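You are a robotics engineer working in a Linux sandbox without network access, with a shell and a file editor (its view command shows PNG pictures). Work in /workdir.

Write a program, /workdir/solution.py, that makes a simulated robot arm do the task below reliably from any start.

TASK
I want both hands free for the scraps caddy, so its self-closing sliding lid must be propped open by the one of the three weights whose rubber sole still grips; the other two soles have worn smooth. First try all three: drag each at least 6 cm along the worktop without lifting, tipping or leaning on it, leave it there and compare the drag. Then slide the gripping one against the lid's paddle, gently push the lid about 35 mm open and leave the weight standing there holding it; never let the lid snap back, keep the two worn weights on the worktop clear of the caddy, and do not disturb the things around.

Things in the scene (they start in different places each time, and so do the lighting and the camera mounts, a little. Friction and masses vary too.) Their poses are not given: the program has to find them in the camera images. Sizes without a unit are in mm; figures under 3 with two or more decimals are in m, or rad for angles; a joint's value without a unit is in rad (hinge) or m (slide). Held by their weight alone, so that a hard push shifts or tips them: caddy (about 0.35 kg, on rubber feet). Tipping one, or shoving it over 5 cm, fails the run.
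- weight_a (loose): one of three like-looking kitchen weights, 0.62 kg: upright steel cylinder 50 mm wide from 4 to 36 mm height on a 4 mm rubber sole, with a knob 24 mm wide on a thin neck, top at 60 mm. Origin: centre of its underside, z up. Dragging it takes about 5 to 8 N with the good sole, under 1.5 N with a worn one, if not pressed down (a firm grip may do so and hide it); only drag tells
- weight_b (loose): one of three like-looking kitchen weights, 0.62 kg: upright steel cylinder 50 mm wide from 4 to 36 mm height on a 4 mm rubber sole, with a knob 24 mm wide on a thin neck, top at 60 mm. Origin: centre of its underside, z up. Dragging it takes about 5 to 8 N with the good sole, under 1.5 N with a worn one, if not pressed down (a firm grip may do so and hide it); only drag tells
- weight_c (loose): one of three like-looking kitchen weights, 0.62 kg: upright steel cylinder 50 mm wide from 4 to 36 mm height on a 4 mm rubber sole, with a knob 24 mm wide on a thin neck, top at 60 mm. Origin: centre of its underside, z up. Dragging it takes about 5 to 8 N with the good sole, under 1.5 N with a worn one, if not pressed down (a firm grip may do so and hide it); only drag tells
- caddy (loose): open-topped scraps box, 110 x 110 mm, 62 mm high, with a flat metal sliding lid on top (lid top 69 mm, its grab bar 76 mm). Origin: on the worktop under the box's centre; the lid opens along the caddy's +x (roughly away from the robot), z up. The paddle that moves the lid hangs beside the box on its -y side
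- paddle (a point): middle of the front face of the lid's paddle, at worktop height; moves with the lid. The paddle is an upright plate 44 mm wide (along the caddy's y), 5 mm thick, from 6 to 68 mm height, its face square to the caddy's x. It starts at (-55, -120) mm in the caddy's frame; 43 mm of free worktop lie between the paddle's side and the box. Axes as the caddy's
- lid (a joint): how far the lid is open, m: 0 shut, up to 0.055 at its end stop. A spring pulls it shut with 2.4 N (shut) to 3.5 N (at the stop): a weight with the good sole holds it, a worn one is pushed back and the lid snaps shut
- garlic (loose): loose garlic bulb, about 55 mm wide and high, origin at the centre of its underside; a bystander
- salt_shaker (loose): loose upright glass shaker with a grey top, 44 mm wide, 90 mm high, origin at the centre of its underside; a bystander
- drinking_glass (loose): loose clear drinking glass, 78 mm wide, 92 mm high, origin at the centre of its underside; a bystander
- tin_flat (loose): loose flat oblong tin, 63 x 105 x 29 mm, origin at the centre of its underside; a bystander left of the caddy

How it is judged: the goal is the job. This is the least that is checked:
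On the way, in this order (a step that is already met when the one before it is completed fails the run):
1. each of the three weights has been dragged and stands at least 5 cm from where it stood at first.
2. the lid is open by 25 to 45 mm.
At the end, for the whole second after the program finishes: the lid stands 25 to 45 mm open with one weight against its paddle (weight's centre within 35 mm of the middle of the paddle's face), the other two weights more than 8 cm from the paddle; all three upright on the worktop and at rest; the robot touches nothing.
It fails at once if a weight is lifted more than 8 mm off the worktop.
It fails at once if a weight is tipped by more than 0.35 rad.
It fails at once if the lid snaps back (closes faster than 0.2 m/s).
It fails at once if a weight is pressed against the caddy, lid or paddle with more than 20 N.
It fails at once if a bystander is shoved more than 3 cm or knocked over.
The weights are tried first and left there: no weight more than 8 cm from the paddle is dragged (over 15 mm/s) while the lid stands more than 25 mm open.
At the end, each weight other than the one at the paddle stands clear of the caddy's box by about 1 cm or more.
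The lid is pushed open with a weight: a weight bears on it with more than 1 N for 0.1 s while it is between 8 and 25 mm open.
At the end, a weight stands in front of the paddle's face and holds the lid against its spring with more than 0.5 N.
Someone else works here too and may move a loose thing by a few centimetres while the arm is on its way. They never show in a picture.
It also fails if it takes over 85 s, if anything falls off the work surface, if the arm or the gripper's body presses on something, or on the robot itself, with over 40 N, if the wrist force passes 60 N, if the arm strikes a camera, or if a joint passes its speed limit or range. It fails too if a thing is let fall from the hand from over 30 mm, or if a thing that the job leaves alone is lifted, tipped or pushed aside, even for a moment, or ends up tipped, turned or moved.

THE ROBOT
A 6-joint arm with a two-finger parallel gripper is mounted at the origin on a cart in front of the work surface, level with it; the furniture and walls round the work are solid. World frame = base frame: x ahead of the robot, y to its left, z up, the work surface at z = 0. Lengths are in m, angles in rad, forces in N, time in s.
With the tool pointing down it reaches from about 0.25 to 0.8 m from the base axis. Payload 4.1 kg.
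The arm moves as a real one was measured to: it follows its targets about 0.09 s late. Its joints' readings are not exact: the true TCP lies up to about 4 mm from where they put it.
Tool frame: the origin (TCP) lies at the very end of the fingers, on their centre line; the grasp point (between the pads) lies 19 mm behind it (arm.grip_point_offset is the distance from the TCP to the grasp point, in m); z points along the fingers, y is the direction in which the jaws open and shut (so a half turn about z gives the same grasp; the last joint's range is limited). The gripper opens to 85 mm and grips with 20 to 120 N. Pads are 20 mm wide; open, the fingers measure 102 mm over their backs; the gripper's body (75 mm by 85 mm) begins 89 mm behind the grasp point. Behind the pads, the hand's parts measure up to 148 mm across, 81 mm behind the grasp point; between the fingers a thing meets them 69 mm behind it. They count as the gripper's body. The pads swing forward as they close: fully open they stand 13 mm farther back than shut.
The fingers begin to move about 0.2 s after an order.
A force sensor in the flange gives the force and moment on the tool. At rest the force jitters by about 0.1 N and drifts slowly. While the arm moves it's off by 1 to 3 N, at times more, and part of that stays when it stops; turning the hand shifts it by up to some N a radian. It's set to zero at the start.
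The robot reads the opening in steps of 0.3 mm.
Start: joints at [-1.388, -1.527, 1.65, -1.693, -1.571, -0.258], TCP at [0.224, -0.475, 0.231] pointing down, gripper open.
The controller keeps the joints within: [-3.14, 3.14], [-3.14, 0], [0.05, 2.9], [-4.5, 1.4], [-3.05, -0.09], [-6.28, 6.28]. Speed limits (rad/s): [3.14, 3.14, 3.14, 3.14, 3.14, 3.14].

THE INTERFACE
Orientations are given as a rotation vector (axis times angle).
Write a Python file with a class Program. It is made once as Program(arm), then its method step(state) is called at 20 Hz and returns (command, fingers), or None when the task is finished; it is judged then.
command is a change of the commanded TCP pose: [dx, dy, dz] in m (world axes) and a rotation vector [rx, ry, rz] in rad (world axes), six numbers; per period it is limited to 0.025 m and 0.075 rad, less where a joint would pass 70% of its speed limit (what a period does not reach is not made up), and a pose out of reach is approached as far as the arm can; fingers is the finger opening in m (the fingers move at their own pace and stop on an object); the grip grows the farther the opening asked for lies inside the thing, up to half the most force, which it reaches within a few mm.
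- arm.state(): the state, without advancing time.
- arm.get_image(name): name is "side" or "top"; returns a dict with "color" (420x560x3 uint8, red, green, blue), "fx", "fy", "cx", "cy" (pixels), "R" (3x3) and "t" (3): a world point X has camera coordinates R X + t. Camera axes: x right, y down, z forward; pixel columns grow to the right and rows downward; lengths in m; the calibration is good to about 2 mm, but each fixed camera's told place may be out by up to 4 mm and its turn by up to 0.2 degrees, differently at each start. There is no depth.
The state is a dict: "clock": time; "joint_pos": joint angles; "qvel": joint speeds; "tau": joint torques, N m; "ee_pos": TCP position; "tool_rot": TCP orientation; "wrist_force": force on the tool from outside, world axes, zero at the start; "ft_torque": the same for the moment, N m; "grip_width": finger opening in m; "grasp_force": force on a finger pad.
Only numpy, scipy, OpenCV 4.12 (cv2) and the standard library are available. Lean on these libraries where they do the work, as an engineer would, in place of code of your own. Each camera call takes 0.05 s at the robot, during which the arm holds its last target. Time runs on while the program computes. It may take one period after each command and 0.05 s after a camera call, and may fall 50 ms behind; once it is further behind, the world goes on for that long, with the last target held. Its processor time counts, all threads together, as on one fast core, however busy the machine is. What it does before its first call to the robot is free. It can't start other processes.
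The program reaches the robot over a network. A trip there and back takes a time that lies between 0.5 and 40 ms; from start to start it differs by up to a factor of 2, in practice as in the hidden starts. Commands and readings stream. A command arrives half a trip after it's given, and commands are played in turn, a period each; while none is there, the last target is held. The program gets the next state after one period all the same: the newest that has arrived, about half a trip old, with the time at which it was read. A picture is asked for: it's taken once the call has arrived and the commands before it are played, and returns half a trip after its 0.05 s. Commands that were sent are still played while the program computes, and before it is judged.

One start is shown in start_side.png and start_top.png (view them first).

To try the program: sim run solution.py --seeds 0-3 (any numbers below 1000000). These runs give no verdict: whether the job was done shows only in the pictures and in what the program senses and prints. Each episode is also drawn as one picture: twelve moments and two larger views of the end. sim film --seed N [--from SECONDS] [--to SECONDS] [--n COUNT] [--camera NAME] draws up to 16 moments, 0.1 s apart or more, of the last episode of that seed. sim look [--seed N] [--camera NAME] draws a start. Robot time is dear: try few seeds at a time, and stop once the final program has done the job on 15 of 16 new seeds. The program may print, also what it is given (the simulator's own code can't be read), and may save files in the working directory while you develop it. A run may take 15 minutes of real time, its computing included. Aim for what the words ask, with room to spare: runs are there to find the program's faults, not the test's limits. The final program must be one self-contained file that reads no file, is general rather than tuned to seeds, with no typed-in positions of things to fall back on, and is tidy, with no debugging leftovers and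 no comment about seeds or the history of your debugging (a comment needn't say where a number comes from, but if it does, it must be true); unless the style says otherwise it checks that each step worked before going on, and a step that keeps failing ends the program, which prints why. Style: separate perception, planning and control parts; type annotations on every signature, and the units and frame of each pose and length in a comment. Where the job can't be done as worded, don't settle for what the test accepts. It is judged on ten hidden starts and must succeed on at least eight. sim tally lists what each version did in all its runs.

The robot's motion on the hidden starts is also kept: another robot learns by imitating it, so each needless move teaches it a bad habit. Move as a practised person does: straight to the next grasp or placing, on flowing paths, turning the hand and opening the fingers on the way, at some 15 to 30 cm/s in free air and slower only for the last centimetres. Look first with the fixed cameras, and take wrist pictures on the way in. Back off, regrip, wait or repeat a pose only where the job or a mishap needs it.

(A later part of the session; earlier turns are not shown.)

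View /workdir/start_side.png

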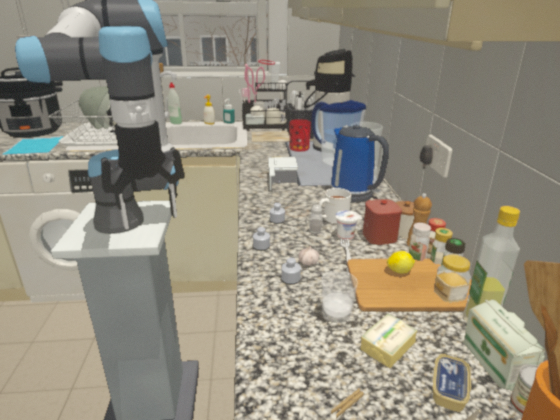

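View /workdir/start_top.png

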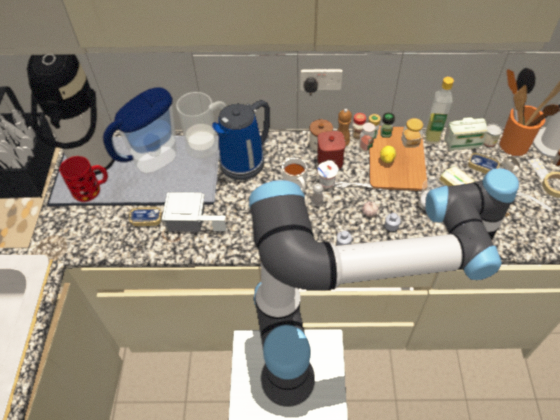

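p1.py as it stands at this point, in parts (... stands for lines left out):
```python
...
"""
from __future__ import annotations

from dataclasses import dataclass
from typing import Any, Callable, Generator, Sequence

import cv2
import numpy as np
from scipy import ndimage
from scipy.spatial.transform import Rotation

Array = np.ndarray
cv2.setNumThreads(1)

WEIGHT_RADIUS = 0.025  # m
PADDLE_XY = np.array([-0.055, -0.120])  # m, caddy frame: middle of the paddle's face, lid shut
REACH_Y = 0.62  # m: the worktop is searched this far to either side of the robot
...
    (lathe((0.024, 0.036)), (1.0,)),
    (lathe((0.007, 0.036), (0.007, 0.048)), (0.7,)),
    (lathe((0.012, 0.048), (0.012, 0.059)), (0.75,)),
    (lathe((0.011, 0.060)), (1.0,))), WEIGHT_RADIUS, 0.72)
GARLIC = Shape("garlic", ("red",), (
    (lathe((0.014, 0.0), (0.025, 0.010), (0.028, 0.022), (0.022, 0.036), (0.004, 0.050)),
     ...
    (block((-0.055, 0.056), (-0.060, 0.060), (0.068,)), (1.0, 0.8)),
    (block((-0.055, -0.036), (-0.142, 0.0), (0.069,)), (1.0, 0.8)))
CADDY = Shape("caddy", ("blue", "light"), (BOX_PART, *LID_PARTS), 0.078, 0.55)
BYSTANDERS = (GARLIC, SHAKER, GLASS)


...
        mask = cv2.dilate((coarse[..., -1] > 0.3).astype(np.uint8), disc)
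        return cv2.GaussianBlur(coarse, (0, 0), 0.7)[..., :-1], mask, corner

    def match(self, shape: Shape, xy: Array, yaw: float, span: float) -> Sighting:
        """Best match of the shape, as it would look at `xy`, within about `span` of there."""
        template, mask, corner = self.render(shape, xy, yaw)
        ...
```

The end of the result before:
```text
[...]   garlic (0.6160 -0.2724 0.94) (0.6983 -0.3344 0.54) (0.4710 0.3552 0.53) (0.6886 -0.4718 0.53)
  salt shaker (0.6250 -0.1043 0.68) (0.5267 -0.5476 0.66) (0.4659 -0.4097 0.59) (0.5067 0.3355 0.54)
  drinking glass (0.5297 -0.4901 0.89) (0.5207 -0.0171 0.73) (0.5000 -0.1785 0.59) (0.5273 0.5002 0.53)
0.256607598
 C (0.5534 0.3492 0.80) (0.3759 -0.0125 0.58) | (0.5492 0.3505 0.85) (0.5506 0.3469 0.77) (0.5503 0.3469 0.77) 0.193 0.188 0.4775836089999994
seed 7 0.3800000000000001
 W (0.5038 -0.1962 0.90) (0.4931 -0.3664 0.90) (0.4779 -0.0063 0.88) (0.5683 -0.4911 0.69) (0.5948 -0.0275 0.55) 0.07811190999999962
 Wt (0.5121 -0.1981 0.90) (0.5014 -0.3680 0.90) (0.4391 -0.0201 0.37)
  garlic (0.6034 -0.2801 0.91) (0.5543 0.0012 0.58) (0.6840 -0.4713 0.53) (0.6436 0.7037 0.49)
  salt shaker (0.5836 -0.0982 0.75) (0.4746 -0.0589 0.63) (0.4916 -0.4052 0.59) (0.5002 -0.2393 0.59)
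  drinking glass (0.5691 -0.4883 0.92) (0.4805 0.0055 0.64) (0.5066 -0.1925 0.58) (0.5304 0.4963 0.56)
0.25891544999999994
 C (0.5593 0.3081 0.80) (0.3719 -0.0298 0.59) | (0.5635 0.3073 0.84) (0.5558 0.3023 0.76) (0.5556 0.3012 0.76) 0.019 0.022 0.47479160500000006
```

```bash
cd /workdir; python3 - <<'E'
s=open('p1.py').read()
s=s.replace("from scipy import ndimage\n","from scipy import ndimage, sparse\nfrom scipy.sparse.csgraph import dijkstra\n")
s=s.replace("WEIGHT_RADIUS, 0.72)","WEIGHT_RADIUS, 0.76)")
s=s.replace('''    def match(self, shape''','''    def erase(self, shape: Shape, sighting: Sighting) -> None:
        """Paint a recognised thing over as worktop, so that it is not taken for another."""
        _, mask, corner = self.render(shape, sighting.xy, sighting.yaw)
        rows, cols = np.nonzero(mask)
        for channel in self.channels.values():
            channel[np.clip(rows + corner[1], 0, channel.shape[0] - 1),
                    np.clip(cols + corner[0], 0, channel.shape[1] - 1)] = 0

    def match(self, shape''')
open('p1.py','w').write(s)
E
cat > p2.py <<'E'

@dataclass(eq=False)
class Thing:
    """Where a thing is believed to stand."""

    shape: Shape
    xy: Array  # m, world frame
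    yaw: float  # rad
    min_score: float  # least correlation with which it is recognised again


class Scene:
    """The things on the worktop, found with both cameras and kept up to date."""

    TOP_SHARE = np.array([0.35, 0.7])  # trust in the top camera against the side one, in x and y
    NUDGE_SPAN = 0.06  # m: how far round its last place a thing is looked for

    def __init__(self, arm: Any) -> None:
        self.arm = arm
        images = {name: arm.get_image(name) for name in ("side", "top")}
        self.edge_x = find_front_edge(View(images["side"]))  # m, world frame
        strip = self.edge_x + np.arange(0.01, 0.07, 0.004), np.arange(0.12, 0.5, 0.004)
        self.worktop_rgb = {name: View(image).ground(*strip).mean(axis=(0, 1))
                            for name, image in images.items()}
        side, top = (View(image, self.worktop_rgb[name]) for name, image in images.items())

        rough = top.search(CADDY, self.edge_x, 0.31, yaws=(-0.2, 0.0, 0.2))[0]
        from_top = top.track_turned(CADDY, rough.xy, rough.yaw, 0.01)
        caddy = side.track(CADDY, from_top.xy, from_top.yaw, 0.025)
        if min(from_top.score, caddy.score) < CADDY.min_score:
            raise TaskError("the caddy was not found")
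        weights = side.search(WEIGHT, self.edge_x, 0.1)[:3]
        if weights[-1].score < WEIGHT.min_score:
            raise TaskError("fewer than three weights were found")

        # Things seen by both cameras tell how their calibrations disagree along the worktop.
        pairs = [(w, top.track(WEIGHT, w.xy, 0.0, 0.02)) for w in weights]
        pairs = [(s, t) for s, t in pairs if t.score > WEIGHT.min_score] + [(caddy, from_top)]
        self.gaps = np.array(sorted((s.xy[1], *(t.xy - s.xy)) for s, t in pairs))  # y, dx, dy

        self.caddy = self._adopt(side, CADDY, caddy, caddy.score - 0.12)
        self.weights = [self._adopt(side, WEIGHT, w, WEIGHT.min_score) for w in weights]
        self.bystanders: list[Thing] = []
        for shape in BYSTANDERS:
            seen = side.search(shape, self.edge_x, 0.145)[0]
            if seen.score < shape.min_score:
                raise TaskError(f"the {shape.name} was not found")
            self.bystanders.append(self._adopt(side, shape, seen, 0.88 * seen.score))

    def _adopt(self, side: View, shape: Shape, seen: Sighting, min_score: float) -> Thing:
        side.erase(shape, seen)
        return Thing(shape, seen.xy + self.correction("side", seen.xy), seen.yaw, min_score)

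    def correction(self, camera: str, xy: Array) -> Array:
        """What to add to that camera's xy of a thing near `xy` to get the best estimate."""
        gap = np.array([np.interp(xy[1], self.gaps[:, 0], self.gaps[:, i]) for i in (1, 2)])
        return gap * (self.TOP_SHARE if camera == "side" else self.TOP_SHARE - 1)

    def picture(self, camera: str) -> View:
        """Take a new picture."""
        return View(self.arm.get_image(camera), self.worktop_rgb[camera])

    def look(self, camera: str) -> list[Thing]:
        """Update the weights and bystanders from a new picture; returns those seen in it."""
        view = self.picture(camera)
        visible = []
        for thing in self.weights + self.bystanders:
            correction = self.correction(camera, thing.xy)
            seen = view.match(thing.shape, thing.xy - correction, 0.0, 0.01)
            if seen.score < thing.min_score:
                seen = view.match(thing.shape, thing.xy - correction, 0.0, self.NUDGE_SPAN)
            seen = view.match(thing.shape, seen.xy, 0.0, 0.008)
            if seen.score >= thing.min_score and norm(seen.xy - thing.xy) < 1.2 * self.NUDGE_SPAN:
                thing.xy = seen.xy + correction
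                view.erase(thing.shape, seen)
                visible.append(thing)
        return visible

    def look_at_caddy(self) -> bool:
        """Update the shut caddy's pose if it has been moved; returns whether it was seen."""
        caddy, view = self.caddy, self.picture("side")
        correction = self.correction("side", caddy.xy)
        seen = view.track(CADDY, caddy.xy - correction, caddy.yaw, self.NUDGE_SPAN)
        if norm(seen.xy + correction - caddy.xy) > 0.005:
            seen = view.track_turned(CADDY, seen.xy, caddy.yaw, 0.01)
            if seen.score >= caddy.min_score:
                caddy.xy, caddy.yaw = seen.xy + correction, seen.yaw
        return seen.score >= caddy.min_score

    def lid_opening(self) -> float | None:
        """How far the lid stands open (m) in a new picture, or None if it cannot be seen."""
        caddy, view = self.caddy, self.picture("side")
        xy = caddy.xy - self.correction("side", caddy.xy)
        fits = []
        for opening in np.arange(0.0, 0.056, 0.005):
            lid = [(corners + (opening, 0, 0), values) for corners, values in LID_PARTS]
            seen = view.match(replace(CADDY, parts=(BOX_PART, *lid)), xy, caddy.yaw, 0.004)
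            fits.append((seen.score, opening + (seen.xy - xy) @ heading(caddy.yaw)))
        score, opening = max(fits)
        return float(opening) if score > CADDY.min_score else None

    def others(self, weight: Thing) -> list[Thing]:
        """The round things that the hand and this weight have to keep clear of."""
        return [thing for thing in self.weights + self.bystanders if thing is not weight]


# ======================================================================================
# Planning
# ======================================================================================
# A pose is (x, y, z, yaw): the TCP in m, world frame, with the tool pointing down, and the
# direction in rad along which the jaws open. A path is an array of closely spaced poses.

LOW_Z = 0.007  # m: TCP height beside a weight, so low that a pushed weight cannot tip
LOOK_Z = 0.10  # m: TCP height above a weight at which the side camera still sees all of it
TRAVEL_Z = 0.135  # m: TCP height that clears the glass and the shaker
EDGE_MARGIN = 0.037  # m: least distance of a weight's centre from the worktop's edge
CLEAR_DEPTH = 0.24  # m: the hand stays within this of the edge, in front of the kitchenware
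DRAG_LENGTHS = (0.075, 0.095)  # m
LID_GOAL = 0.035  # m
RUN_UP = 0.022  # m: gap between weight and paddle where the push begins
TURN_LENGTH = 0.15  # m of sliding in which the hand turns square to the caddy


def pose(xy: Array, z: float, yaw: float) -> Array:
    """The pose (x, y, z, yaw)."""
    return np.array([xy[0], xy[1], z, yaw])


def nearest_yaw(yaw: float, current: float) -> float:
    """The jaw direction equivalent to `yaw` (by half turns) that is nearest `current`."""
    return current + (yaw - current + np.pi / 2) % np.pi - np.pi / 2


def prop_place(caddy: Thing, opening: float) -> Array:
    """World xy of a weight that holds the lid open by `opening`; negative for a gap."""
    return caddy.xy + turned(PADDLE_XY + (opening - WEIGHT_RADIUS, 0.0), caddy.yaw)


def clearance(scene: Scene, weight: Thing, xy: Array, yaw: Array | float) -> Array:
    """Least gap (m) to the other round things of the hand round `weight` at each xy (..., 2)."""
    half_length = 0.05  # m: seen from above, hand and weight fit in a capsule along the jaws
    axis = np.stack([np.cos(yaw), np.sin(yaw)], axis=-1)
    gaps = [scene.edge_x + CLEAR_DEPTH - xy[..., 0] - half_length * np.abs(axis[..., 0])]
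    for thing in scene.others(weight):
        offset = thing.xy - xy
        along = np.clip((offset * axis).sum(-1, keepdims=True), -half_length, half_length)
        gaps.append(norm(offset - along * axis) - thing.shape.radius)
    return np.min(gaps, axis=0) - WEIGHT_RADIUS


def shortfall(value: Array | float, wanted: float) -> Array:
    """By how much `value` falls short of `wanted`, in units of 1 cm."""
    return np.maximum(wanted - value, 0.0) / 0.01


@dataclass(frozen=True)
class Drag:
    """A straight trial drag along the jaws' direction."""

    direction: Array  # unit xy, world frame
    length: float  # m
    yaw: float  # rad, of the jaws


def plan_drag(scene: Scene, weight: Thing, origin: Array, hand_yaw: float) -> Drag:
    """A roomy drag, ending away from xy `origin`, that keeps a lane free along the front edge."""
    lane_x = scene.edge_x + EDGE_MARGIN
    goal = prop_place(scene.caddy, -RUN_UP)
    may_block = any(norm(w.xy - goal) > norm(weight.xy - goal) for w in scene.weights)
    options = []
    for angle in np.arange(0, 2 * np.pi, np.pi / 18):
        for length in DRAG_LENGTHS:
            drag = Drag(heading(angle), length, nearest_yaw(angle, hand_yaw))
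            end = weight.xy + length * drag.direction
            gap = clearance(scene, weight, np.linspace(weight.xy, end, 3), angle).min()
            to_paddle = min(norm(end - goal), norm(end - prop_place(scene.caddy, 0.06)))
            if gap < 0.004 or end[0] < lane_x or to_paddle < 0.11 or norm(end - origin) < 0.068:
                continue
            to_weights = min(norm(end - w.xy) for w in scene.weights if w is not weight)
            askew = nearest_yaw(scene.caddy.yaw + np.pi / 2, drag.yaw) - drag.yaw
            cost = (abs(drag.yaw - hand_yaw) + 0.7 * abs(askew) + 30 * length
                    + 4 * norm(end - goal) + shortfall(gap, 0.03) ** 2
                    + 0.1 * shortfall(min(to_weights, to_paddle), 0.14) ** 2
                    + shortfall(end[0] - lane_x, 0.085 if may_block else 0.015) ** 2)
            options.append((cost, drag))
    if not options:
        raise TaskError("there is no room to drag a weight")
    return min(options, key=lambda option: option[0])[1]


def plan_grip_yaw(scene: Scene, weight: Thing, hand_yaw: float) -> float:
    """Jaw direction for gripping the weight: as square to the caddy as there is room for."""
    turns = np.linspace(-np.pi / 2, np.pi / 2, 19)
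    yaws = nearest_yaw(scene.caddy.yaw + np.pi / 2, hand_yaw) + turns
    gaps = clearance(scene, weight, np.tile(weight.xy, (len(yaws), 1)), yaws)
    return float(yaws[np.argmin(np.abs(turns) + shortfall(gaps, 0.02) ** 2)])


def cheapest_route(cost: Array, start: Array, goal: Array) -> Array:
    """Cells (n, 2) of the cheapest route between two cells of a cost grid."""
    index = np.arange(cost.size).reshape(cost.shape)
    padded = np.pad(index, 2, constant_values=-1)
    links = []
    for i, j in ((0, 1), (1, 0), (1, 1), (1, -1), (1, 2), (1, -2)):
        target = padded[2 + i:2 + i + cost.shape[0], 2 + j:2 + j + cost.shape[1]]
        a, b = index[target >= 0], target[target >= 0]
        links.append((np.hypot(i, j) * (cost.flat[a] + cost.flat[b]), a, b))
    prices, sources, targets = (np.concatenate(column) for column in zip(*links))
    graph = sparse.csr_matrix((prices, (sources, targets)), shape=(cost.size, cost.size))
    _, onward = dijkstra(graph, directed=False, indices=index[tuple(goal)],
                         return_predecessors=True)
    route = [index[tuple(start)]]
    while onward[route[-1]] >= 0:
        route.append(onward[route[-1]])
    return np.column_stack(np.unravel_index(route, cost.shape))


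def plan_slide(scene: Scene, weight: Thing, start: Array) -> Array:
    """Path on which the gripped weight slides from pose `start` to the front of the paddle."""
    goal = prop_place(scene.caddy, -RUN_UP)
    turn = nearest_yaw(scene.caddy.yaw + np.pi / 2, start[3]) - start[3]
    turn_length = min(TURN_LENGTH, norm(goal - start[:2]))

    def yaw_at(xy: Array) -> Array:
        progress = np.minimum(norm(xy - start[:2]) / turn_length, 1.0)
        return start[3] + turn * np.sin(progress * np.pi / 2)

    cell = 0.004  # m
    low = np.array([scene.edge_x, min(start[1], goal[1]) - 0.04])
    high = np.array([scene.edge_x + CLEAR_DEPTH, max(start[1], goal[1]) + 0.04])
    grid = np.moveaxis(np.mgrid[low[0]:high[0]:cell, low[1]:high[1]:cell], 0, -1)
    ahead, beside = np.moveaxis(turned(grid - goal, -scene.caddy.yaw), -1, 0)
    into_caddy = np.minimum(ahead, beside + 0.11)
    cost = (1 + shortfall(clearance(scene, weight, grid, yaw_at(grid)), 0.032) ** 2
            + 6 * shortfall(grid[..., 0] - scene.edge_x, EDGE_MARGIN + 0.004) ** 2
            + 6 * shortfall(-into_caddy, 0.0) ** 2)
    ends = np.clip(np.rint((np.array([start[:2], goal]) - low) / cell).astype(int),
                   0, np.array(cost.shape) - 1)
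    route = np.vstack([start[:2], low + cell * cheapest_route(cost, *ends)[1:-1], goal])
    extended = np.pad(route, ((20, 20), (0, 0)), mode="reflect", reflect_type="odd")
    route = ndimage.gaussian_filter1d(extended, 5, axis=0)[20:-20]
    if clearance(scene, weight, route, yaw_at(route)).min() < 0.003:
        raise TaskError("there is no free way to slide the gripping weight to the paddle")
    return np.column_stack([route, np.full(len(route), start[2]), yaw_at(route)])


def line(start: Array, end: Array) -> Array:
    """Straight path between two poses."""
    return np.linspace(start, end, 60)


def plan_hop(start: Array, end: Array) -> Array:
    """Path between two poses that rises clear of the things and arrives heading down."""
    lifted = pose(start[:2], max(start[2], 0.07), start[3])
    corners = [pose(p[:2], max(p[2], TRAVEL_Z), p[3]) for p in (start, end)]
    blend = (corners[1] - corners[0]) * min(0.5, 0.06 / (norm(end[:2] - start[:2]) + 1e-6))
    t = np.linspace(0, 1, 30)[:, None]

    def arc(first: Array, corner: Array, last: Array) -> Array:
        return (1 - t) ** 2 * first + 2 * t * (1 - t) * corner + t ** 2 * last

    return np.vstack([line(start, lifted), arc(lifted, corners[0], corners[0] + blend),
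                      line(corners[0] + blend, corners[1] - blend),
                      arc(corners[1] - blend, corners[1], end)])


def timed(path: Array, speed: float, entry: float = 0.0, leave: float = 0.0) -> Array:
    """One pose per control period along a path; top, first and last speed in m/s."""
    acceleration = 0.8  # m/s^2
    turn_rate = 1.2  # rad/s
    steps = np.diff(path, axis=0)
    lengths = np.maximum(norm(steps[:, :3]), np.abs(steps[:, 3]) * speed / turn_rate)
    if lengths.sum() < 1e-4:
        return path[-1:]
    path, lengths = path[np.append(True, lengths > 1e-9)], lengths[lengths > 1e-9]
    run = np.append(0.0, np.cumsum(lengths))
    speeds = np.sqrt(np.minimum(entry ** 2 + 2 * acceleration * run,
                                leave ** 2 + 2 * acceleration * (run[-1] - run))).clip(max=speed)
    times = np.append(0.0, np.cumsum(2 * lengths / (speeds[1:] + speeds[:-1])))
    ticks = np.linspace(0, times[-1], int(np.ceil(times[-1] / PERIOD)) + 1)[1:]
    return np.column_stack([np.interp(ticks, times, column) for column in path.T])

E
sed -i 's/^from dataclasses import dataclass/from dataclasses import dataclass, replace/; s/^WEIGHT_RADIUS = 0.025  # m/PERIOD = 0.05  # s\nWEIGHT_RADIUS = 0.025  # m/; s/BYSTANDERS = (GARLIC, SHAKER, GLASS)/BYSTANDERS = (GLASS, GARLIC, SHAKER)/' p1.py
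cat > p3.py <<'E'

# ======================================================================================
# Control
# ======================================================================================

Command = tuple[list[float], float]  # change of the TCP pose (m, rad), finger opening (m)
Steps = Generator[Command, None, Any]

OPEN_WIDTH = 0.080  # m
LOOSE_WIDTH = 0.060  # m: round the weight without squeezing it
GRIP_WIDTH = 0.047  # m
AIR_SPEED, DESCENT_SPEED, DRAG_SPEED, SLIDE_SPEED, PUSH_SPEED = 0.28, 0.13, 0.07, 0.12, 0.025


def tool_rotation(yaw: float) -> Rotation:
    """World orientation of the tool pointing down with its jaws opening along `yaw`."""
    return Rotation.from_euler("xz", [np.pi, yaw + np.pi / 2])


class Hand:
    def __init__(self, state):
        self.state = state
        self.rotation = Rotation.from_rotvec(state["tool_rot"])
        jaws = self.rotation.apply([0, 1, 0])
        self.target = np.append(state["ee_pos"], np.arctan2(jaws[1], jaws[0]))
        self.width = OPEN_WIDTH

    def command(self, target):
        rotation = tool_rotation(target[3])
        change = [*(target[:3] - self.target[:3]), *(rotation * self.rotation.inv()).as_rotvec()]
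        self.target, self.rotation = target.copy(), rotation
        return change, self.width

    def wait(self, t):
        for _ in range(round(t/PERIOD)): yield self.command(self.target)

    def move(self, poses):
        for p in poses: yield self.command(p)

    def slide(self, poses, zero):
        for p in poses:
            f = self.state["wrist_force"][2]-zero[2]
            p=p.copy(); p[2]=np.clip(self.target[2]+np.clip(1e-5*f,-3e-4,3e-4),LOW_Z-.003,LOW_Z+.004)
            yield self.command(p)


class Program:
    def __init__(self, arm):
        self.arm=arm; self.hand=None; self.tag=''
    def step(self, state):
        if self.hand is None:
            self.hand=Hand(state); self.steps=self.run()
        self.hand.state=state
        return next(self.steps,None)
    def run(self):
        h=self.hand; sc=self.scene=Scene(self.arm)
        R={}
        show=lambda v:print('%.2f'%h.state['clock'],[(t.xy.round(4).tolist() if t in v else None) for t in sc.weights+sc.bystanders])
        show(sc.weights+sc.bystanders)
        for w in sorted(sc.weights,key=lambda w:-w.xy[1]):
            o=w.xy.copy()
            d=plan_drag(sc,w,o,h.target[3]); self.tag='hop';print(d)
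            yield from h.move(timed(plan_hop(h.target,pose(w.xy,LOOK_Z,d.yaw)),AIR_SPEED,0,.1))
            show(sc.look('side')); self.tag='down'
            yield from h.move(timed(line(h.target,pose(w.xy,LOW_Z,d.yaw)),DESCENT_SPEED,.1))
            self.tag='w0'; yield from h.wait(.3)
            f0=h.state['wrist_force']
            h.width=LOOSE_WIDTH; self.tag='drag'
            P=timed(line(h.target,pose(w.xy+d.direction*(d.length+.005),LOW_Z,d.yaw)),DRAG_SPEED)
            yield from h.move(P)
            R[w]=(f0-h.state['wrist_force'])[:2]@d.direction
            w.xy=w.xy+d.direction*d.length;print('pred',w.xy,R[w])
            self.tag='open';h.width=OPEN_WIDTH; yield from h.wait(.6)
            show(sc.look('side'))
        w=max(R,key=R.get); yaw=plan_grip_yaw(sc,w,h.target[3]); self.tag='hop'
        yield from h.move(timed(plan_hop(h.target,pose(w.xy,LOOK_Z,yaw)),AIR_SPEED,0,.1))
        show(sc.look('side')); self.tag='down'
        yield from h.move(timed(line(h.target,pose(w.xy,LOW_Z,yaw)),DESCENT_SPEED,.1))
        h.width=GRIP_WIDTH; self.tag='grip'; yield from h.wait(.25); z=h.state['wrist_force']
        yield from h.slide([h.target]*14,z); self.tag='slide'
        yield from h.slide(timed(plan_slide(sc,w,h.target),SLIDE_SPEED),z)
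        print(sc.caddy.xy,sc.look_at_caddy(),sc.caddy.xy,sc.caddy.yaw); self.tag='push'
        yield from h.slide(timed(line(h.target,pose(prop_place(sc.caddy,LID_GOAL),LOW_Z,h.target[3])),PUSH_SPEED),z)
        self.tag='rel';h.width=.062; yield from h.wait(.8); print(sc.lid_opening());self.tag='up'
        yield from h.move(timed(line(h.target,pose(h.target,.15,h.target[3])),.2))
        yield from h.wait(.2);print(sc.lid_opening())
        yield from h.wait(1.5);print(sc.lid_opening()); sc.picture('top')
E
cat > logw.py <<'E'

import pickle as _pk, time as _tm
_P=Program
class _Arm:
    def __init__(s,a,o): s.a=a;s.o=o
    def get_image(s,n):
        i=s.a.get_image(n); s.o.imgs.append((s.o.t,n,i)); return i
    def __getattr__(s,k): return getattr(s.a,k)
class Program:
    def __init__(s,arm): s.imgs=[];s.log=[];s.t=0;s.p=_P(_Arm(arm,s))
    def step(s,st):
        s.t=st['clock']; r=s.p.step(st)
        tag=getattr(s.p,'tag',None)
        if tag is None:
            g=s.p.steps;tag=[]
            while g is not None: tag.append(g.__name__);g=g.gi_yieldfrom
            tag='/'.join(tag[1:])
        s.log.append((st,s.p.hand.target.copy(),s.p.hand.width,tag))
        if r is None:
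            f='/workdir/data/r_%d.pkl'%(_tm.time_ns()%10**12);_pk.dump((s.log,s.imgs),open(f,'wb'));print('LOG',f)
        return r
E
cat > run.sh <<'E'
#!/bin/bash
cd /workdir; cat p1.py p2.py p3.py > solution.py; cat solution.py logw.py $2 > dev.py
sim run dev.py --seeds $1 | tee /tmp/out.txt | grep -v LOG
awk '/^seed/{s=$2;sub(":","",s)} /LOG/{system("mv "$2" /workdir/data/run"s".pkl")}' /tmp/out.txt
E
cat > show.py <<'E'
import pickle,sys,re,numpy as np
L,I=pickle.load(open(f'data/run{sys.argv[1]}.pkl','rb'))
f=lambda a,k=1,p=1:' '.join(f'%6.{p}f'%(x*k) for x in a)
for st,t,w,tag in L[::int(sys.argv[3]) if len(sys.argv)>3 else 1]:
    if re.search(sys.argv[2],tag): print('%5.2f'%st['clock'],tag[-14:],f(t[:3],1e3),'|',f(st['ee_pos']-t[:3],1e3),'|',f(st['wrist_force']),'|',f(st['ft_torque'],1,3),'| %.1f %.0f'%(st['grip_width']*1e3,st['grasp_force']))
E
chmod +x run.sh; ./run.sh 0; python3 show.py 0 'down|w0|drag|open|grip|slide|push|rel' 2
```

```text
seed 0: ran (28.94 s, 0.36 s of it while the program computed)
  peaks (forces smoothed over 0.04 s; joint_speed as a share of its limit): {'wrist_N': 17.76, 'joint_speed': 0.43}
  printed:
    numpy/_core/_methods.py:134: RuntimeWarning: invalid value encountered in reduce
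      ret = umr_sum(arr, axis, dtype, out, keepdims, where=where)
    0.00 [[0.5058, -0.1789], [0.4913, -0.3685], [0.4844, -0.0069], [0.5468, -0.4782], [0.6031, -0.2802], [0.5866, -0.1126]]
    Drag(direction=array([0.64278761, 0.76604444]), length=0.075, yaw=np.float64(-2.2689280275926285))
    2.78 [[0.5055, -0.1782], [0.4913, -0.3685], [0.4838, -0.008], [0.5468, -0.4784], [0.6032, -0.2805], [0.5871, -0.1132]]
    pred [0.53203921 0.04947628] 2.813522849161199
    5.85 [[0.5058, -0.1788], [0.4913, -0.3684], [0.5293, 0.047], [0.5468, -0.4784], [0.6029, -0.2802], [0.5877, -0.1132]]
    Drag(direction=array([6.123234e-17, 1.000000e+00]), length=0.075, yaw=np.float64(-1.5707963267948966))
    7.47 [[0.5055, -0.1804], [0.4914, -0.3682], [0.5311, 0.0485], [0.5467, -0.4783], [0.6029, -0.2803], [0.5871, -0.1131]]
    pred [ 0.50552611 -0.10541751] 10.106774505077718
    10.53 [[0.5054, -0.1111], [0.4913, -0.3684], None, [0.5468, -0.4784], [0.6031, -0.2805], [0.5872, -0.1131]]
    Drag(direction=array([0.17364818, 0.98480775]), length=0.075, yaw=np.float64(-1.7453292519943293))
    12.25 [None, [0.4907, -0.3707], None, [0.5467, -0.4782], [0.6029, -0.2803], [0.5871, -0.1133]]
    pred [ 0.50375782 -0.29682403] 2.7527294466699916
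    15.32 [None, [0.5033, -0.3005], None, [0.5466, -0.4783], [0.603, -0.2806], [0.5882, -0.1142]]
    16.73 [[0.506, -0.1096], [0.5038, -0.2961], [0.5322, 0.053], [0.5466, -0.4783], [0.603, -0.2805], [0.5872, -0.1131]]
    [0.54399938 0.32416481] True [0.54399938 0.32416481] 0.18247981992888496
    None
    0.02602157560429607
    0.026079924862321902
seed 0 drawn, picture: /workdir/pics/film_9_0.png
1 run
 2.78 down  484.4   -7.0   94.4 |   -1.7   -3.1   18.8 |   -2.6    1.4   -2.0 |  0.169  0.078  0.031 | 80.0 0
 2.95 down  484.3   -7.1   82.2 |    0.1    0.2   16.0 |   -3.8    0.3    2.1 |  0.012  0.138  0.027 | 80.0 0
 3.05 down  484.2   -7.2   69.9 |    0.3    0.2   18.0 |   -3.8   -0.7    0.7 | -0.011  0.115  0.028 | 80.0 0
 3.15 down  484.2   -7.4   57.7 |    0.2    0.2   18.0 |   -4.3   -0.0   -0.5 | -0.002  0.148  0.026 | 80.0 0
 3.25 down  484.1   -7.5   45.4 |    0.2    0.2   18.0 |   -4.3   -0.3    0.7 |  0.013  0.134  0.014 | 80.0 0
 3.35 down  484.0   -7.7   33.2 |    0.2    0.2   18.0 |   -5.0   -1.3    0.4 | -0.015  0.174  0.006 | 80.0 0
 3.45 down  483.9   -7.8   20.9 |    0.2    0.2   18.0 |   -5.2    0.2    1.3 |  0.007  0.166  0.028 | 80.0 0
 3.55 down  483.9   -7.9   10.6 |    0.2    0.2   16.1 |   -4.4   -0.5   -0.9 |  0.018  0.185  0.027 | 80.0 0
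 3.65 down  483.8   -8.0    7.0 |   -0.0    0.1    8.2 |   -5.0    0.2   -1.2 |  0.022  0.168  0.037 | 80.0 0
 3.75 w0  483.8   -8.0    7.0 |   -0.2    0.1    1.6 |   -4.6    0.4   -1.4 |  0.011  0.151  0.031 | 80.0 0
 3.85 w0  483.8   -8.0    7.0 |   -0.1    0.0    0.0 |   -4.5   -0.4    0.1 | -0.003  0.161  0.016 | 80.0 0
 3.95 w0  483.8   -8.0    7.0 |   -0.0    0.0   -0.0 |   -4.7   -0.2    0.1 | -0.015  0.166  0.016 | 80.0 0
 4.05 drag  486.3   -5.1    7.0 |   -2.4   -2.9   -0.0 |   -4.9   -0.3    0.0 |  0.003  0.194  0.023 | 80.0 0
 4.15 drag  490.7    0.2    7.0 |   -5.7   -6.8   -0.0 |   -4.9   -0.5   -0.1 | -0.041  0.201  0.019 | 80.0 0
 4.25 drag  495.1    5.5    7.0 |   -6.5   -7.7   -0.0 |   -4.1   -1.0    0.2 | -0.017  0.162  0.003 | 76.6 0
 4.35 drag  499.6   10.8    7.0 |   -6.6   -8.1    0.1 |   -9.0   -6.4    1.6 | -1.406  1.263 -0.016 | 61.6 2
 4.45 drag  504.0   16.1    7.0 |   -6.6   -8.1    0.1 |   -5.8   -2.0    0.7 | -0.641  0.689  0.012 | 60.2 1
 4.55 drag  508.4   21.3    7.0 |   -6.6   -8.1    0.0 |   -6.0   -1.6    0.8 | -0.658  0.704  0.017 | 59.9 1
 4.65 drag  512.9   26.6    7.0 |   -6.6   -8.0    0.0 |   -6.3   -2.5    0.5 | -0.646  0.702  0.005 | 59.9 1
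 4.75 drag  517.3   31.9    7.0 |   -6.6   -8.0    0.0 |   -6.6   -3.2    1.0 | -0.624  0.656  0.037 | 59.9 1
 4.85 drag  521.7   37.2    7.0 |   -6.6   -8.0   -0.0 |   -6.2   -3.0    0.2 | -0.615  0.657  0.008 | 59.9 1
 4.95 drag  526.2   42.5    7.0 |   -6.6   -8.0   -0.0 |   -6.1   -1.9   -0.0 | -0.564  0.629  0.011 | 59.9 1
 5.05 drag  530.6   47.8    7.0 |   -6.6   -8.0   -0.0 |   -6.1   -2.4    0.2 | -0.554  0.608  0.007 | 59.9 1
 5.15 drag  534.5   52.4    7.0 |   -6.1   -7.4   -0.1 |   -7.9   -2.6   -0.7 | -0.536  0.623  0.010 | 59.9 1
 5.25 open  535.3   53.3    7.0 |   -2.6   -3.2    0.0 |   -5.9   -2.9   -0.0 | -0.426  0.532  0.010 | 59.9 1
 5.35 open  535.3   53.3    7.0 |   -0.4   -0.5   -0.0 |   -6.0   -1.2    0.8 | -0.516  0.599  0.017 | 59.9 1
 5.45 open  535.3   53.3    7.0 |   -0.1   -0.2   -0.0 |   -6.4   -2.1    1.0 | -0.638  0.652  0.016 | 59.9 1
 5.55 open  535.3   53.3    7.0 |   -0.0   -0.0    0.0 |   -4.6   -0.3   -0.1 | -0.014  0.178  0.026 | 71.0 0
 5.65 open  535.3   53.3    7.0 |    0.0   -0.0    0.0 |   -4.8   -0.2   -0.5 | -0.017  0.161  0.018 | 80.0 0
 5.75 open  535.3   53.3    7.0 |    0.0    0.0    0.0 |   -4.6   -0.3   -0.7 | -0.005  0.162  0.020 | 80.0 0
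 7.58 down  505.8 -179.0   88.3 |   -0.3    0.5   12.5 |   -9.6   -3.6   -1.1 | -0.144  0.384  0.087 | 80.0 0
 7.68 down  505.7 -179.2   76.1 |    0.2    0.1   17.6 |  -11.1   -3.7    0.9 | -0.124  0.338  0.086 | 80.0 0
 7.78 down  505.7 -179.4   63.8 |    0.1    0.2   18.0 |   -9.7   -2.6   -0.4 | -0.112  0.369  0.085 | 80.0 0
 7.88 down  505.7 -179.6   51.6 |    0.1    0.3   18.0 |  -10.2   -3.1    1.0 | -0.123  0.361  0.097 | 80.0 0
 7.98 down  505.6 -179.9   39.3 |    0.1    0.3   18.0 |  -11.1   -4.1    0.4 | -0.127  0.342  0.092 | 80.0 0
 8.08 down  505.6 -180.1   27.1 |    0.1    0.3   18.0 |   -9.9   -2.8    0.3 | -0.105  0.339  0.068 | 80.0 0
 8.18 down  505.5 -180.3   15.0 |    0.1    0.3   17.8 |  -10.3   -3.3    0.3 | -0.137  0.353  0.070 | 80.0 0
 8.28 down  505.5 -180.4    8.2 |    0.1    0.2   12.5 |   -9.6   -3.4   -0.3 | -0.105  0.338  0.075 | 80.0 0
 8.38 w0  505.5 -180.4    7.0 |   -0.2    0.2    4.0 |  -10.9   -3.8   -0.1 | -0.136  0.372  0.089 | 80.0 0
 8.48 w0  505.5 -180.4    7.0 |   -0.2    0.1    0.3 |   -9.8   -4.0   -0.1 | -0.141  0.339  0.079 | 80.0 0
 8.58 w0  505.5 -180.4    7.0 |   -0.1    0.0   -0.1 |   -9.8   -3.4   -0.1 | -0.119  0.326  0.093 | 80.0 0
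 8.68 drag  505.5 -179.3    7.0 |   -0.0   -1.1   -0.0 |  -10.0   -3.7   -0.1 | -0.105  0.339  0.093 | 80.0 0
 8.78 drag  505.5 -173.2    7.0 |    0.0   -6.8    0.0 |   -9.3   -4.2    0.0 | -0.213  0.330  0.076 | 80.0 0
 8.88 drag  505.5 -166.3    7.0 |   -0.0   -9.8   -0.0 |  -10.3   -4.1   -0.7 | -0.173  0.345  0.099 | 80.0 0
 8.98 drag  505.5 -159.4    7.0 |   -0.0  -10.1   -0.0 |  -10.3   -4.6    3.6 | -1.607  0.308  0.088 | 69.3 5
 9.08 drag  505.5 -152.5    7.0 |    0.5  -11.6    0.8 |  -11.3  -14.7    6.7 | -3.162  0.367  0.078 | 60.2 5
 9.18 drag  505.5 -145.6    7.0 |    0.5  -11.7    0.9 |  -10.0  -13.7    6.7 | -3.027  0.332  0.061 | 60.2 5
 9.28 drag  505.5 -138.7    7.0 |    0.6  -11.7    0.9 |   -9.8  -13.8    6.7 | -3.055  0.338  0.083 | 60.2 5
 9.38 drag  505.5 -131.8    7.0 |    0.6  -11.7    0.9 |  -10.0  -13.8    6.3 | -3.144  0.332  0.067 | 60.2 5
 9.48 drag  505.5 -124.9    7.0 |    0.6  -11.8    0.9 |   -9.7  -14.4    7.0 | -3.225  0.303  0.083 | 60.2 5
 9.58 drag  505.5 -118.0    7.0 |    0.6  -11.8    0.9 |  -10.2  -14.2    7.4 | -3.280  0.352  0.077 | 60.2 5
 9.68 drag  505.5 -111.1    7.0 |    0.7  -11.8    0.9 |   -9.7  -15.0    7.4 | -3.330  0.368  0.090 | 60.2 5
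 9.78 drag  505.5 -104.2    7.0 |    0.7  -11.8    0.9 |  -10.3  -14.7    7.3 | -3.331  0.348  0.083 | 60.2 5
 9.88 drag  505.5 -100.4    7.0 |    0.7   -8.7    1.0 |  -10.7  -14.9    7.5 | -3.349  0.349  0.074 | 60.2 5
 9.98 open  505.5 -100.4    7.0 |    0.7   -3.2    1.0 |  -10.8  -13.8    7.3 | -3.268  0.352  0.061 | 60.2 5
10.08 open  505.5 -100.4    7.0 |    0.7   -1.7    1.0 |  -10.3  -13.8    7.3 | -3.342  0.346  0.068 | 60.2 5
10.18 open  505.5 -100.4    7.0 |    0.5   -0.9    0.6 |  -10.4   -3.1   -0.8 | -0.064  0.367  0.089 | 63.7 0
10.28 open  505.5 -100.4    7.0 |    0.0   -0.1    0.0 |  -10.0   -4.5   -0.4 | -0.127  0.352  0.075 | 78.6 0
10.38 open  505.5 -100.4    7.0 |    0.0   -0.0    0.0 |  -10.3   -4.6   -0.4 | -0.148  0.349  0.084 | 80.0 0
10.48 open  505.5 -100.4    7.0 |   -0.0   -0.0    0.0 |  -10.0   -4.5   -0.4 | -0.143  0.355  0.101 | 80.0 0
12.25 down  491.3 -368.6   94.4 |    0.2    4.0   18.6 |   -9.4   -2.3   -0.2 | -0.275  0.319  0.066 | 80.0 0
12.42 down  491.2 -368.9   82.2 |    0.0    0.3   15.9 |  -10.1   -1.7    1.0 | -0.109  0.329  0.071 | 80.0 0
12.52 down  491.1 -369.2   69.9 |    0.2    0.3   17.9 |   -9.2   -1.2   -0.3 | -0.092  0.318  0.053 | 80.0 0
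12.62 down  491.0 -369.5   57.7 |    0.2    0.4   18.0 |   -9.7   -2.1    0.8 | -0.082  0.321  0.074 | 80.0 0
12.72 down  491.0 -369.8   45.4 |    0.1    0.4   18.0 |   -9.5   -2.8   -0.3 | -0.089  0.301  0.067 | 80.0 0
12.82 down  490.9 -370.1   33.2 |    0.1    0.4   18.0 |   -9.5   -2.9   -0.1 | -0.071  0.297  0.078 | 80.0 0
12.92 down  490.8 -370.3   20.9 |    0.1    0.4   18.0 |   -9.2   -3.3   -0.3 | -0.091  0.323  0.077 | 80.0 0
13.02 down  490.8 -370.6   10.6 |    0.1    0.4   16.1 |   -8.2   -3.9   -0.7 | -0.105  0.303  0.065 | 80.0 0
13.12 down  490.7 -370.7    7.0 |    0.0    0.3    8.2 |   -9.8   -1.9   -0.2 | -0.080  0.298  0.056 | 80.0 0
13.22 w0  490.7 -370.7    7.0 |   -0.1    0.2    1.5 |   -9.0   -2.8   -0.4 | -0.079  0.295  0.055 | 80.0 0
13.32 w0  490.7 -370.7    7.0 |   -0.1    0.1   -0.1 |   -9.3   -3.4   -0.3 | -0.117  0.319  0.073 | 80.0 0
13.42 w0  490.7 -370.7    7.0 |   -0.0    0.0   -0.0 |   -9.8   -2.8   -0.0 | -0.107  0.323  0.070 | 80.0 0
13.52 drag  491.4 -366.9    7.0 |   -0.6   -3.7   -0.0 |   -9.8   -2.8    0.1 | -0.111  0.328  0.074 | 80.0 0
13.62 drag  492.6 -360.2    7.0 |   -1.6   -8.8   -0.0 |   -9.6   -3.4   -0.8 | -0.191  0.334  0.073 | 80.0 0
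13.72 drag  493.8 -353.4    7.0 |   -1.8   -9.9   -0.0 |   -9.1   -2.4   -1.0 | -0.106  0.292  0.050 | 76.6 0
13.82 drag  495.0 -346.6    7.0 |   -1.7  -10.7    0.4 |  -10.6   -8.1    2.1 | -1.357  0.552  0.071 | 61.6 2
13.92 drag  496.2 -339.8    7.0 |   -1.7  -10.5    0.3 |  -10.5   -6.5    1.1 | -0.946  0.481  0.071 | 60.2 1
14.02 drag  497.4 -333.0    7.0 |   -1.7  -10.5    0.3 |   -9.8   -5.5    1.3 | -0.946  0.454  0.063 | 59.9 1
14.12 drag  498.6 -326.2    7.0 |   -1.7  -10.5    0.3 |   -9.4   -5.7    2.0 | -0.952  0.452  0.067 | 59.9 1
14.22 drag  499.8 -319.4    7.0 |   -1.7  -10.5    0.3 |   -9.5   -5.8    1.4 | -0.976  0.466  0.072 | 59.9 1
14.32 drag  501.0 -312.6    7.0 |   -1.7  -10.5    0.3 |   -9.9   -5.6    2.1 | -0.989  0.460  0.076 | 59.9 1
14.42 drag  502.2 -305.8    7.0 |   -1.7  -10.5    0.3 |   -9.1   -5.9    1.7 | -1.010  0.464  0.066 | 59.9 1
14.52 drag  503.4 -299.0    7.0 |   -1.7  -10.5    0.3 |   -9.5   -5.3    2.3 | -1.007  0.460  0.070 | 59.9 1
14.62 drag  504.4 -293.0    7.0 |   -1.5   -9.8    0.3 |   -9.6   -6.3    1.7 | -1.029  0.463  0.064 | 59.9 2
14.72 open  504.6 -291.9    7.0 |   -0.6   -4.4    0.3 |   -9.9   -5.5    2.0 | -0.917  0.476  0.064 | 59.9 1
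14.82 open  504.6 -291.9    7.0 |    0.0   -0.9    0.3 |   -9.5   -5.2    2.3 | -0.907  0.437  0.076 | 59.9 1
14.92 open  504.6 -291.9    7.0 |    0.1   -0.5    0.3 |   -9.1   -6.1    1.9 | -1.017  0.423  0.065 | 59.9 1
15.02 open  504.6 -291.9    7.0 |    0.0   -0.0    0.1 |   -9.4   -2.9   -0.1 | -0.074  0.321  0.062 | 71.0 0
15.12 open  504.6 -291.9    7.0 |    0.0   -0.0    0.0 |   -9.1   -3.0   -0.1 | -0.088  0.332  0.067 | 80.0 0
15.22 open  504.6 -291.9    7.0 |    0.0    0.0    0.0 |   -9.2   -2.9   -0.1 | -0.104  0.317  0.069 | 80.0 0
16.85 down  505.4 -110.9   88.3 |   -0.4   -0.1   12.6 |  -11.2   -5.0    0.4 | -0.129  0.419  0.099 | 80.0 0
16.95 down  505.5 -110.7   76.1 |    0.1   -0.3   17.6 |  -11.2   -6.4    0.0 | -0.210  0.393  0.102 | 80.0 0
17.05 down  505.6 -110.5   63.8 |   -0.0   -0.3   18.0 |  -10.4   -5.6    0.9 | -0.166  0.382  0.094 | 80.0 0
17.15 down  505.7 -110.3   51.6 |   -0.1   -0.3   18.0 |  -11.6   -4.6    0.7 | -0.187  0.394  0.094 | 80.0 0
17.25 down  505.7 -110.1   39.3 |   -0.1   -0.3   18.0 |  -11.4   -5.7    0.2 | -0.185  0.370  0.116 | 80.0 0
17.35 down  505.8 -109.9   27.1 |   -0.1   -0.3   18.0 |  -11.0   -5.6   -0.3 | -0.195  0.363  0.073 | 80.0 0
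17.45 down  505.9 -109.8   15.0 |   -0.1   -0.3   17.8 |  -12.0   -6.1   -1.0 | -0.210  0.411  0.109 | 80.0 0
17.55 down  505.9 -109.7    8.2 |   -0.0   -0.2   12.5 |  -11.0   -4.4   -1.5 | -0.174  0.375  0.125 | 80.0 0
17.65 grip  506.0 -109.6    7.0 |   -0.2    0.0    4.0 |  -11.0   -5.1   -1.7 | -0.209  0.393  0.121 | 80.0 0
17.75 grip  506.0 -109.6    7.0 |   -0.2    0.1    0.3 |  -11.7   -4.6   -0.4 | -0.146  0.403  0.115 | 80.0 0
17.85 grip  506.0 -109.6    7.0 |   -0.1    0.0   -0.1 |  -11.5   -4.3   -0.1 | -0.140  0.390  0.105 | 80.0 0
17.95 grip  506.0 -109.6    7.0 |   -0.0    0.0   -0.0 |  -11.4   -4.4   -0.1 | -0.159  0.382  0.103 | 69.3 0
18.05 grip  506.0 -109.6    7.0 |   -0.0    0.0   -0.0 |  -11.2   -4.6    0.1 | -0.162  0.370  0.103 | 53.9 0
18.15 grip  506.0 -109.6    7.3 |    0.1    0.7   -0.0 |  -16.4    3.7   12.7 |  2.371  1.970  0.091 | 47.7 37
18.25 grip  506.0 -109.6    7.5 |    0.1    0.8   -0.1 |  -13.7    2.1    5.9 |  1.948  1.052  0.088 | 47.7 37
18.35 grip  506.0 -109.6    7.5 |    0.0    0.8   -0.1 |  -11.7    1.3    2.4 |  1.750  0.554  0.098 | 47.7 37
18.45 grip  506.0 -109.6    7.6 |    0.0    0.7   -0.1 |  -11.0   -0.4    0.5 |  1.285  0.291  0.100 | 47.7 36
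18.55 grip  506.0 -109.6    7.6 |    0.0    0.6   -0.1 |  -10.4   -0.6    0.3 |  1.178  0.220  0.122 | 47.7 36
18.65 slide  503.3 -104.3    7.6 |    2.6   -4.7   -0.1 |   -9.9   -1.2   -0.4 |  1.010  0.084  0.096 | 47.7 36
18.75 slide  499.4  -96.5    7.5 |    5.0  -10.3   -0.1 |  -10.0   -8.1   -3.4 | -0.802  0.065  0.084 | 47.7 36
18.85 slide  494.1  -85.9    7.4 |    7.3  -15.0   -0.0 |   -9.4   -8.5   -3.4 | -1.033 -0.068  0.082 | 47.7 36
18.95 slide  488.8  -75.2    7.4 |    7.8  -15.9    0.1 |   -9.1   -8.1   -3.0 | -1.057 -0.062  0.082 | 47.7 37
19.05 slide  483.6  -64.6    7.4 |    7.9  -16.0    0.1 |   -9.0   -9.3   -1.9 | -1.105 -0.110  0.070 | 47.7 37
19.15 slide  478.3  -54.0    7.3 |    7.9  -16.0    0.2 |   -9.6  -10.1   -1.0 | -1.215 -0.138  0.086 | 47.7 37
19.25 slide  473.1  -43.3    7.3 |    7.9  -16.1    0.2 |  -10.1   -9.3   -0.6 | -1.265 -0.182  0.092 | 47.7 37
19.35 slide  468.0  -32.6    7.3 |    7.9  -16.2    0.2 |   -9.3  -10.4   -2.3 | -1.350 -0.170  0.120 | 47.7 37
19.45 slide  463.0  -21.9    7.3 |    7.7  -16.3    0.3 |   -9.2   -9.1    0.3 | -1.439 -0.227  0.114 | 47.7 37
19.55 slide  458.2  -11.0    7.3 |    7.5  -16.5    0.3 |   -8.6  -10.1   -0.0 | -1.526 -0.256  0.086 | 47.7 37
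19.65 slide  453.8   -0.0    7.3 |    7.2  -16.7    0.3 |   -8.9   -9.5    1.5 | -1.596 -0.227  0.083 | 47.7 37
19.75 slide  449.7   11.1    7.3 |    6.6  -16.9    0.3 |   -9.7  -10.9    1.1 | -1.659 -0.206  0.108 | 47.7 37
19.85 slide  446.4   22.5    7.3 |    5.7  -17.3    0.3 |   -9.8  -11.7    0.4 | -1.769 -0.151  0.096 | 47.7 37
19.95 slide  444.1   34.1    7.4 |    4.4  -17.6    0.3 |  -10.0  -12.3    1.8 | -1.861 -0.078  0.105 | 47.7 37
20.05 slide  442.7   45.9    7.4 |    3.0  -18.0    0.3 |  -10.0  -12.2    1.3 | -1.961  0.019  0.092 | 47.7 37
20.15 slide  442.2   57.7    7.5 |    1.6  -18.2    0.3 |  -10.0  -13.3    3.2 | -2.145  0.176  0.105 | 47.7 37
20.25 slide  442.1   69.6    7.5 |    0.8  -18.2    0.2 |  -10.9  -12.2    2.0 | -2.100  0.285  0.083 | 47.7 37
20.35 slide  442.1   81.4    7.5 |    0.3  -18.2    0.2 |  -11.6  -12.5    1.8 | -2.056  0.358  0.097 | 47.7 37
20.45 slide  442.5   93.3    7.6 |   -0.1  -18.1    0.1 |  -11.5  -10.9    1.1 | -1.930  0.378  0.072 | 47.7 37
20.55 slide  443.4  105.1    7.6 |   -0.9  -18.0    0.1 |  -11.1  -11.7    0.7 | -1.834  0.419  0.103 | 47.7 37
20.65 slide  445.2  116.8    7.6 |   -2.1  -17.9    0.0 |  -10.9  -11.1   -0.1 | -1.652  0.497  0.097 | 47.7 37
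20.75 slide  447.8  128.4    7.6 |   -3.4  -17.6    0.0 |  -13.3  -10.6   -0.2 | -1.619  0.638  0.109 | 47.7 37
20.85 slide  450.9  139.8    7.6 |   -4.4  -17.4   -0.0 |  -12.1  -11.1    1.4 | -1.661  0.700  0.080 | 47.7 37
20.95 slide  454.4  151.2    7.6 |   -5.0  -17.3   -0.0 |  -12.9  -10.8    0.5 | -1.583  0.748  0.082 | 47.7 37
21.05 slide  457.9  162.5    7.6 |   -5.2  -17.2   -0.1 |  -13.6  -10.5   -0.1 | -1.544  0.814  0.090 | 47.7 37
21.15 slide  461.4  173.8    7.6 |   -5.2  -17.2   -0.1 |  -11.8   -9.6    0.2 | -1.442  0.741  0.077 | 47.7 37
21.25 slide  464.1  182.9    7.6 |   -4.4  -14.9   -0.1 |  -11.1   -9.5   -0.4 | -1.337  0.698  0.102 | 47.7 37
21.35 slide  465.5  187.6    7.6 |   -2.7   -9.2   -0.1 |  -11.7   -8.6   -0.5 | -1.076  0.607  0.089 | 47.7 37
21.52 push  466.9  187.9    7.6 |   -1.7   -1.2   -0.1 |  -13.0  -10.0    0.7 | -1.626  0.882  0.099 | 47.7 37
21.62 push  469.3  188.4    7.8 |   -3.6   -1.2   -0.3 |  -21.9  -12.2    9.6 | -2.211  3.489  0.091 | 47.7 38
21.72 push  471.8  188.8    7.9 |   -4.1   -0.9   -0.3 |  -17.6   -7.6    2.4 | -0.865  2.233  0.081 | 47.7 37
21.82 push  474.2  189.3    7.9 |   -4.1   -0.7   -0.3 |  -14.8   -5.6   -0.0 | -0.462  1.663  0.079 | 47.7 37
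21.92 push  476.6  189.7    7.9 |   -4.1   -0.7   -0.3 |  -15.8   -6.1    0.7 | -0.442  1.678  0.085 | 47.7 37
22.02 push  479.0  190.1    7.9 |   -4.1   -0.7   -0.3 |  -15.2   -5.7   -1.3 | -0.387  1.465  0.079 | 47.7 37
22.12 push  481.4  190.6    7.9 |   -4.1   -0.7   -0.3 |  -15.3   -6.3   -0.8 | -0.419  1.592  0.077 | 47.7 37
22.22 push  483.8  191.0    7.8 |   -4.1   -0.7   -0.3 |  -15.5   -5.9   -1.0 | -0.406  1.589  0.077 | 47.7 37
22.32 push  486.3  191.5    7.8 |   -4.1   -0.7   -0.3 |  -15.5   -5.4   -0.0 | -0.429  1.662  0.071 | 47.7 37
22.42 push  488.7  191.9    7.8 |   -4.1   -0.7   -0.3 |  -15.6   -5.6   -0.9 | -0.405  1.585  0.082 | 47.7 37
22.52 push  491.1  192.4    7.8 |   -4.1   -0.7   -0.3 |  -15.5   -5.1   -0.4 | -0.405  1.594  0.104 | 47.7 37
22.62 push  493.5  192.8    7.9 |   -4.4   -0.8   -0.4 |  -23.2   -8.3    6.5 | -0.977  3.614  0.076 | 47.7 37
22.72 push  495.9  193.3    7.9 |   -4.3   -0.8   -0.4 |  -17.0   -7.5   -0.5 | -0.719  2.114  0.078 | 47.7 37
22.82 push  498.3  193.7    7.9 |   -4.3   -0.8   -0.4 |  -16.5   -6.0   -0.7 | -0.696  1.992  0.100 | 47.7 37
22.92 push  500.7  194.2    7.9 |   -4.3   -0.8   -0.4 |  -17.2   -6.9    0.2 | -0.711  2.027  0.072 | 47.7 37
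23.02 push  503.2  194.6    7.9 |   -4.3   -0.8   -0.4 |  -17.4   -7.3   -0.1 | -0.733  1.970  0.081 | 47.7 37
23.12 push  505.6  195.0    7.9 |   -4.3   -0.8   -0.4 |  -17.0   -7.4   -0.7 | -0.739  1.938  0.082 | 47.7 37
23.22 push  508.0  195.5    7.9 |   -4.3   -0.8   -0.4 |  -17.1   -6.7   -0.7 | -0.713  1.920  0.081 | 47.7 37
23.32 push  510.4  195.9    7.9 |   -4.4   -0.9   -0.5 |  -20.3   -7.8    2.7 | -0.973  2.984  0.077 | 47.7 37
23.42 push  512.8  196.4    7.9 |   -4.5   -0.8   -0.5 |  -19.2   -6.8    1.2 | -0.721  2.646  0.091 | 47.7 37
23.52 push  515.2  196.8    7.9 |   -4.5   -0.7   -0.5 |  -18.8   -5.9    0.2 | -0.579  2.502  0.095 | 47.7 37
23.62 push  517.6  197.3    7.9 |   -4.5   -0.7   -0.5 |  -18.6   -7.1   -0.7 | -0.555  2.487  0.111 | 47.7 37
23.72 push  520.1  197.7    7.9 |   -4.5   -0.7   -0.5 |  -19.3   -6.8    0.5 | -0.541  2.514  0.100 | 47.7 37
23.82 push  521.5  198.0    7.9 |   -3.6   -0.5   -0.5 |  -17.9   -6.6   -0.5 | -0.539  2.459  0.095 | 47.7 37
23.92 rel  521.5  198.0    7.9 |   -1.6   -0.2   -0.5 |  -18.2   -6.6   -0.8 | -0.529  2.432  0.092 | 47.7 37
24.02 rel  521.5  198.0    7.9 |   -1.0   -0.1   -0.5 |  -19.6   -6.3    0.1 | -0.602  2.687  0.082 | 47.7 37
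24.12 rel  521.5  198.0    7.9 |   -0.8   -0.1   -0.6 |  -11.1   -4.5   -1.1 | -0.144  0.372  0.105 | 51.2 0
24.22 rel  521.5  198.0    7.9 |   -0.0    0.0   -0.0 |  -10.8   -5.2   -0.0 | -0.188  0.361  0.114 | 61.9 0
24.32 rel  521.5  198.0    7.9 |    0.0    0.0   -0.0 |  -11.0   -5.3   -0.4 | -0.194  0.400  0.104 | 61.9 0
24.42 rel  521.5  198.0    7.9 |    0.0    0.0   -0.0 |  -11.0   -5.4   -0.3 | -0.181  0.371  0.094 | 61.9 0
24.52 rel  521.5  198.0    7.9 |    0.0    0.0   -0.0 |  -11.0   -5.4   -0.2 | -0.166  0.374  0.094 | 61.9 0
24.62 rel  521.5  198.0    7.9 |    0.0    0.0   -0.0 |  -11.0   -5.2   -0.3 | -0.183  0.385  0.109 | 61.9 0
```

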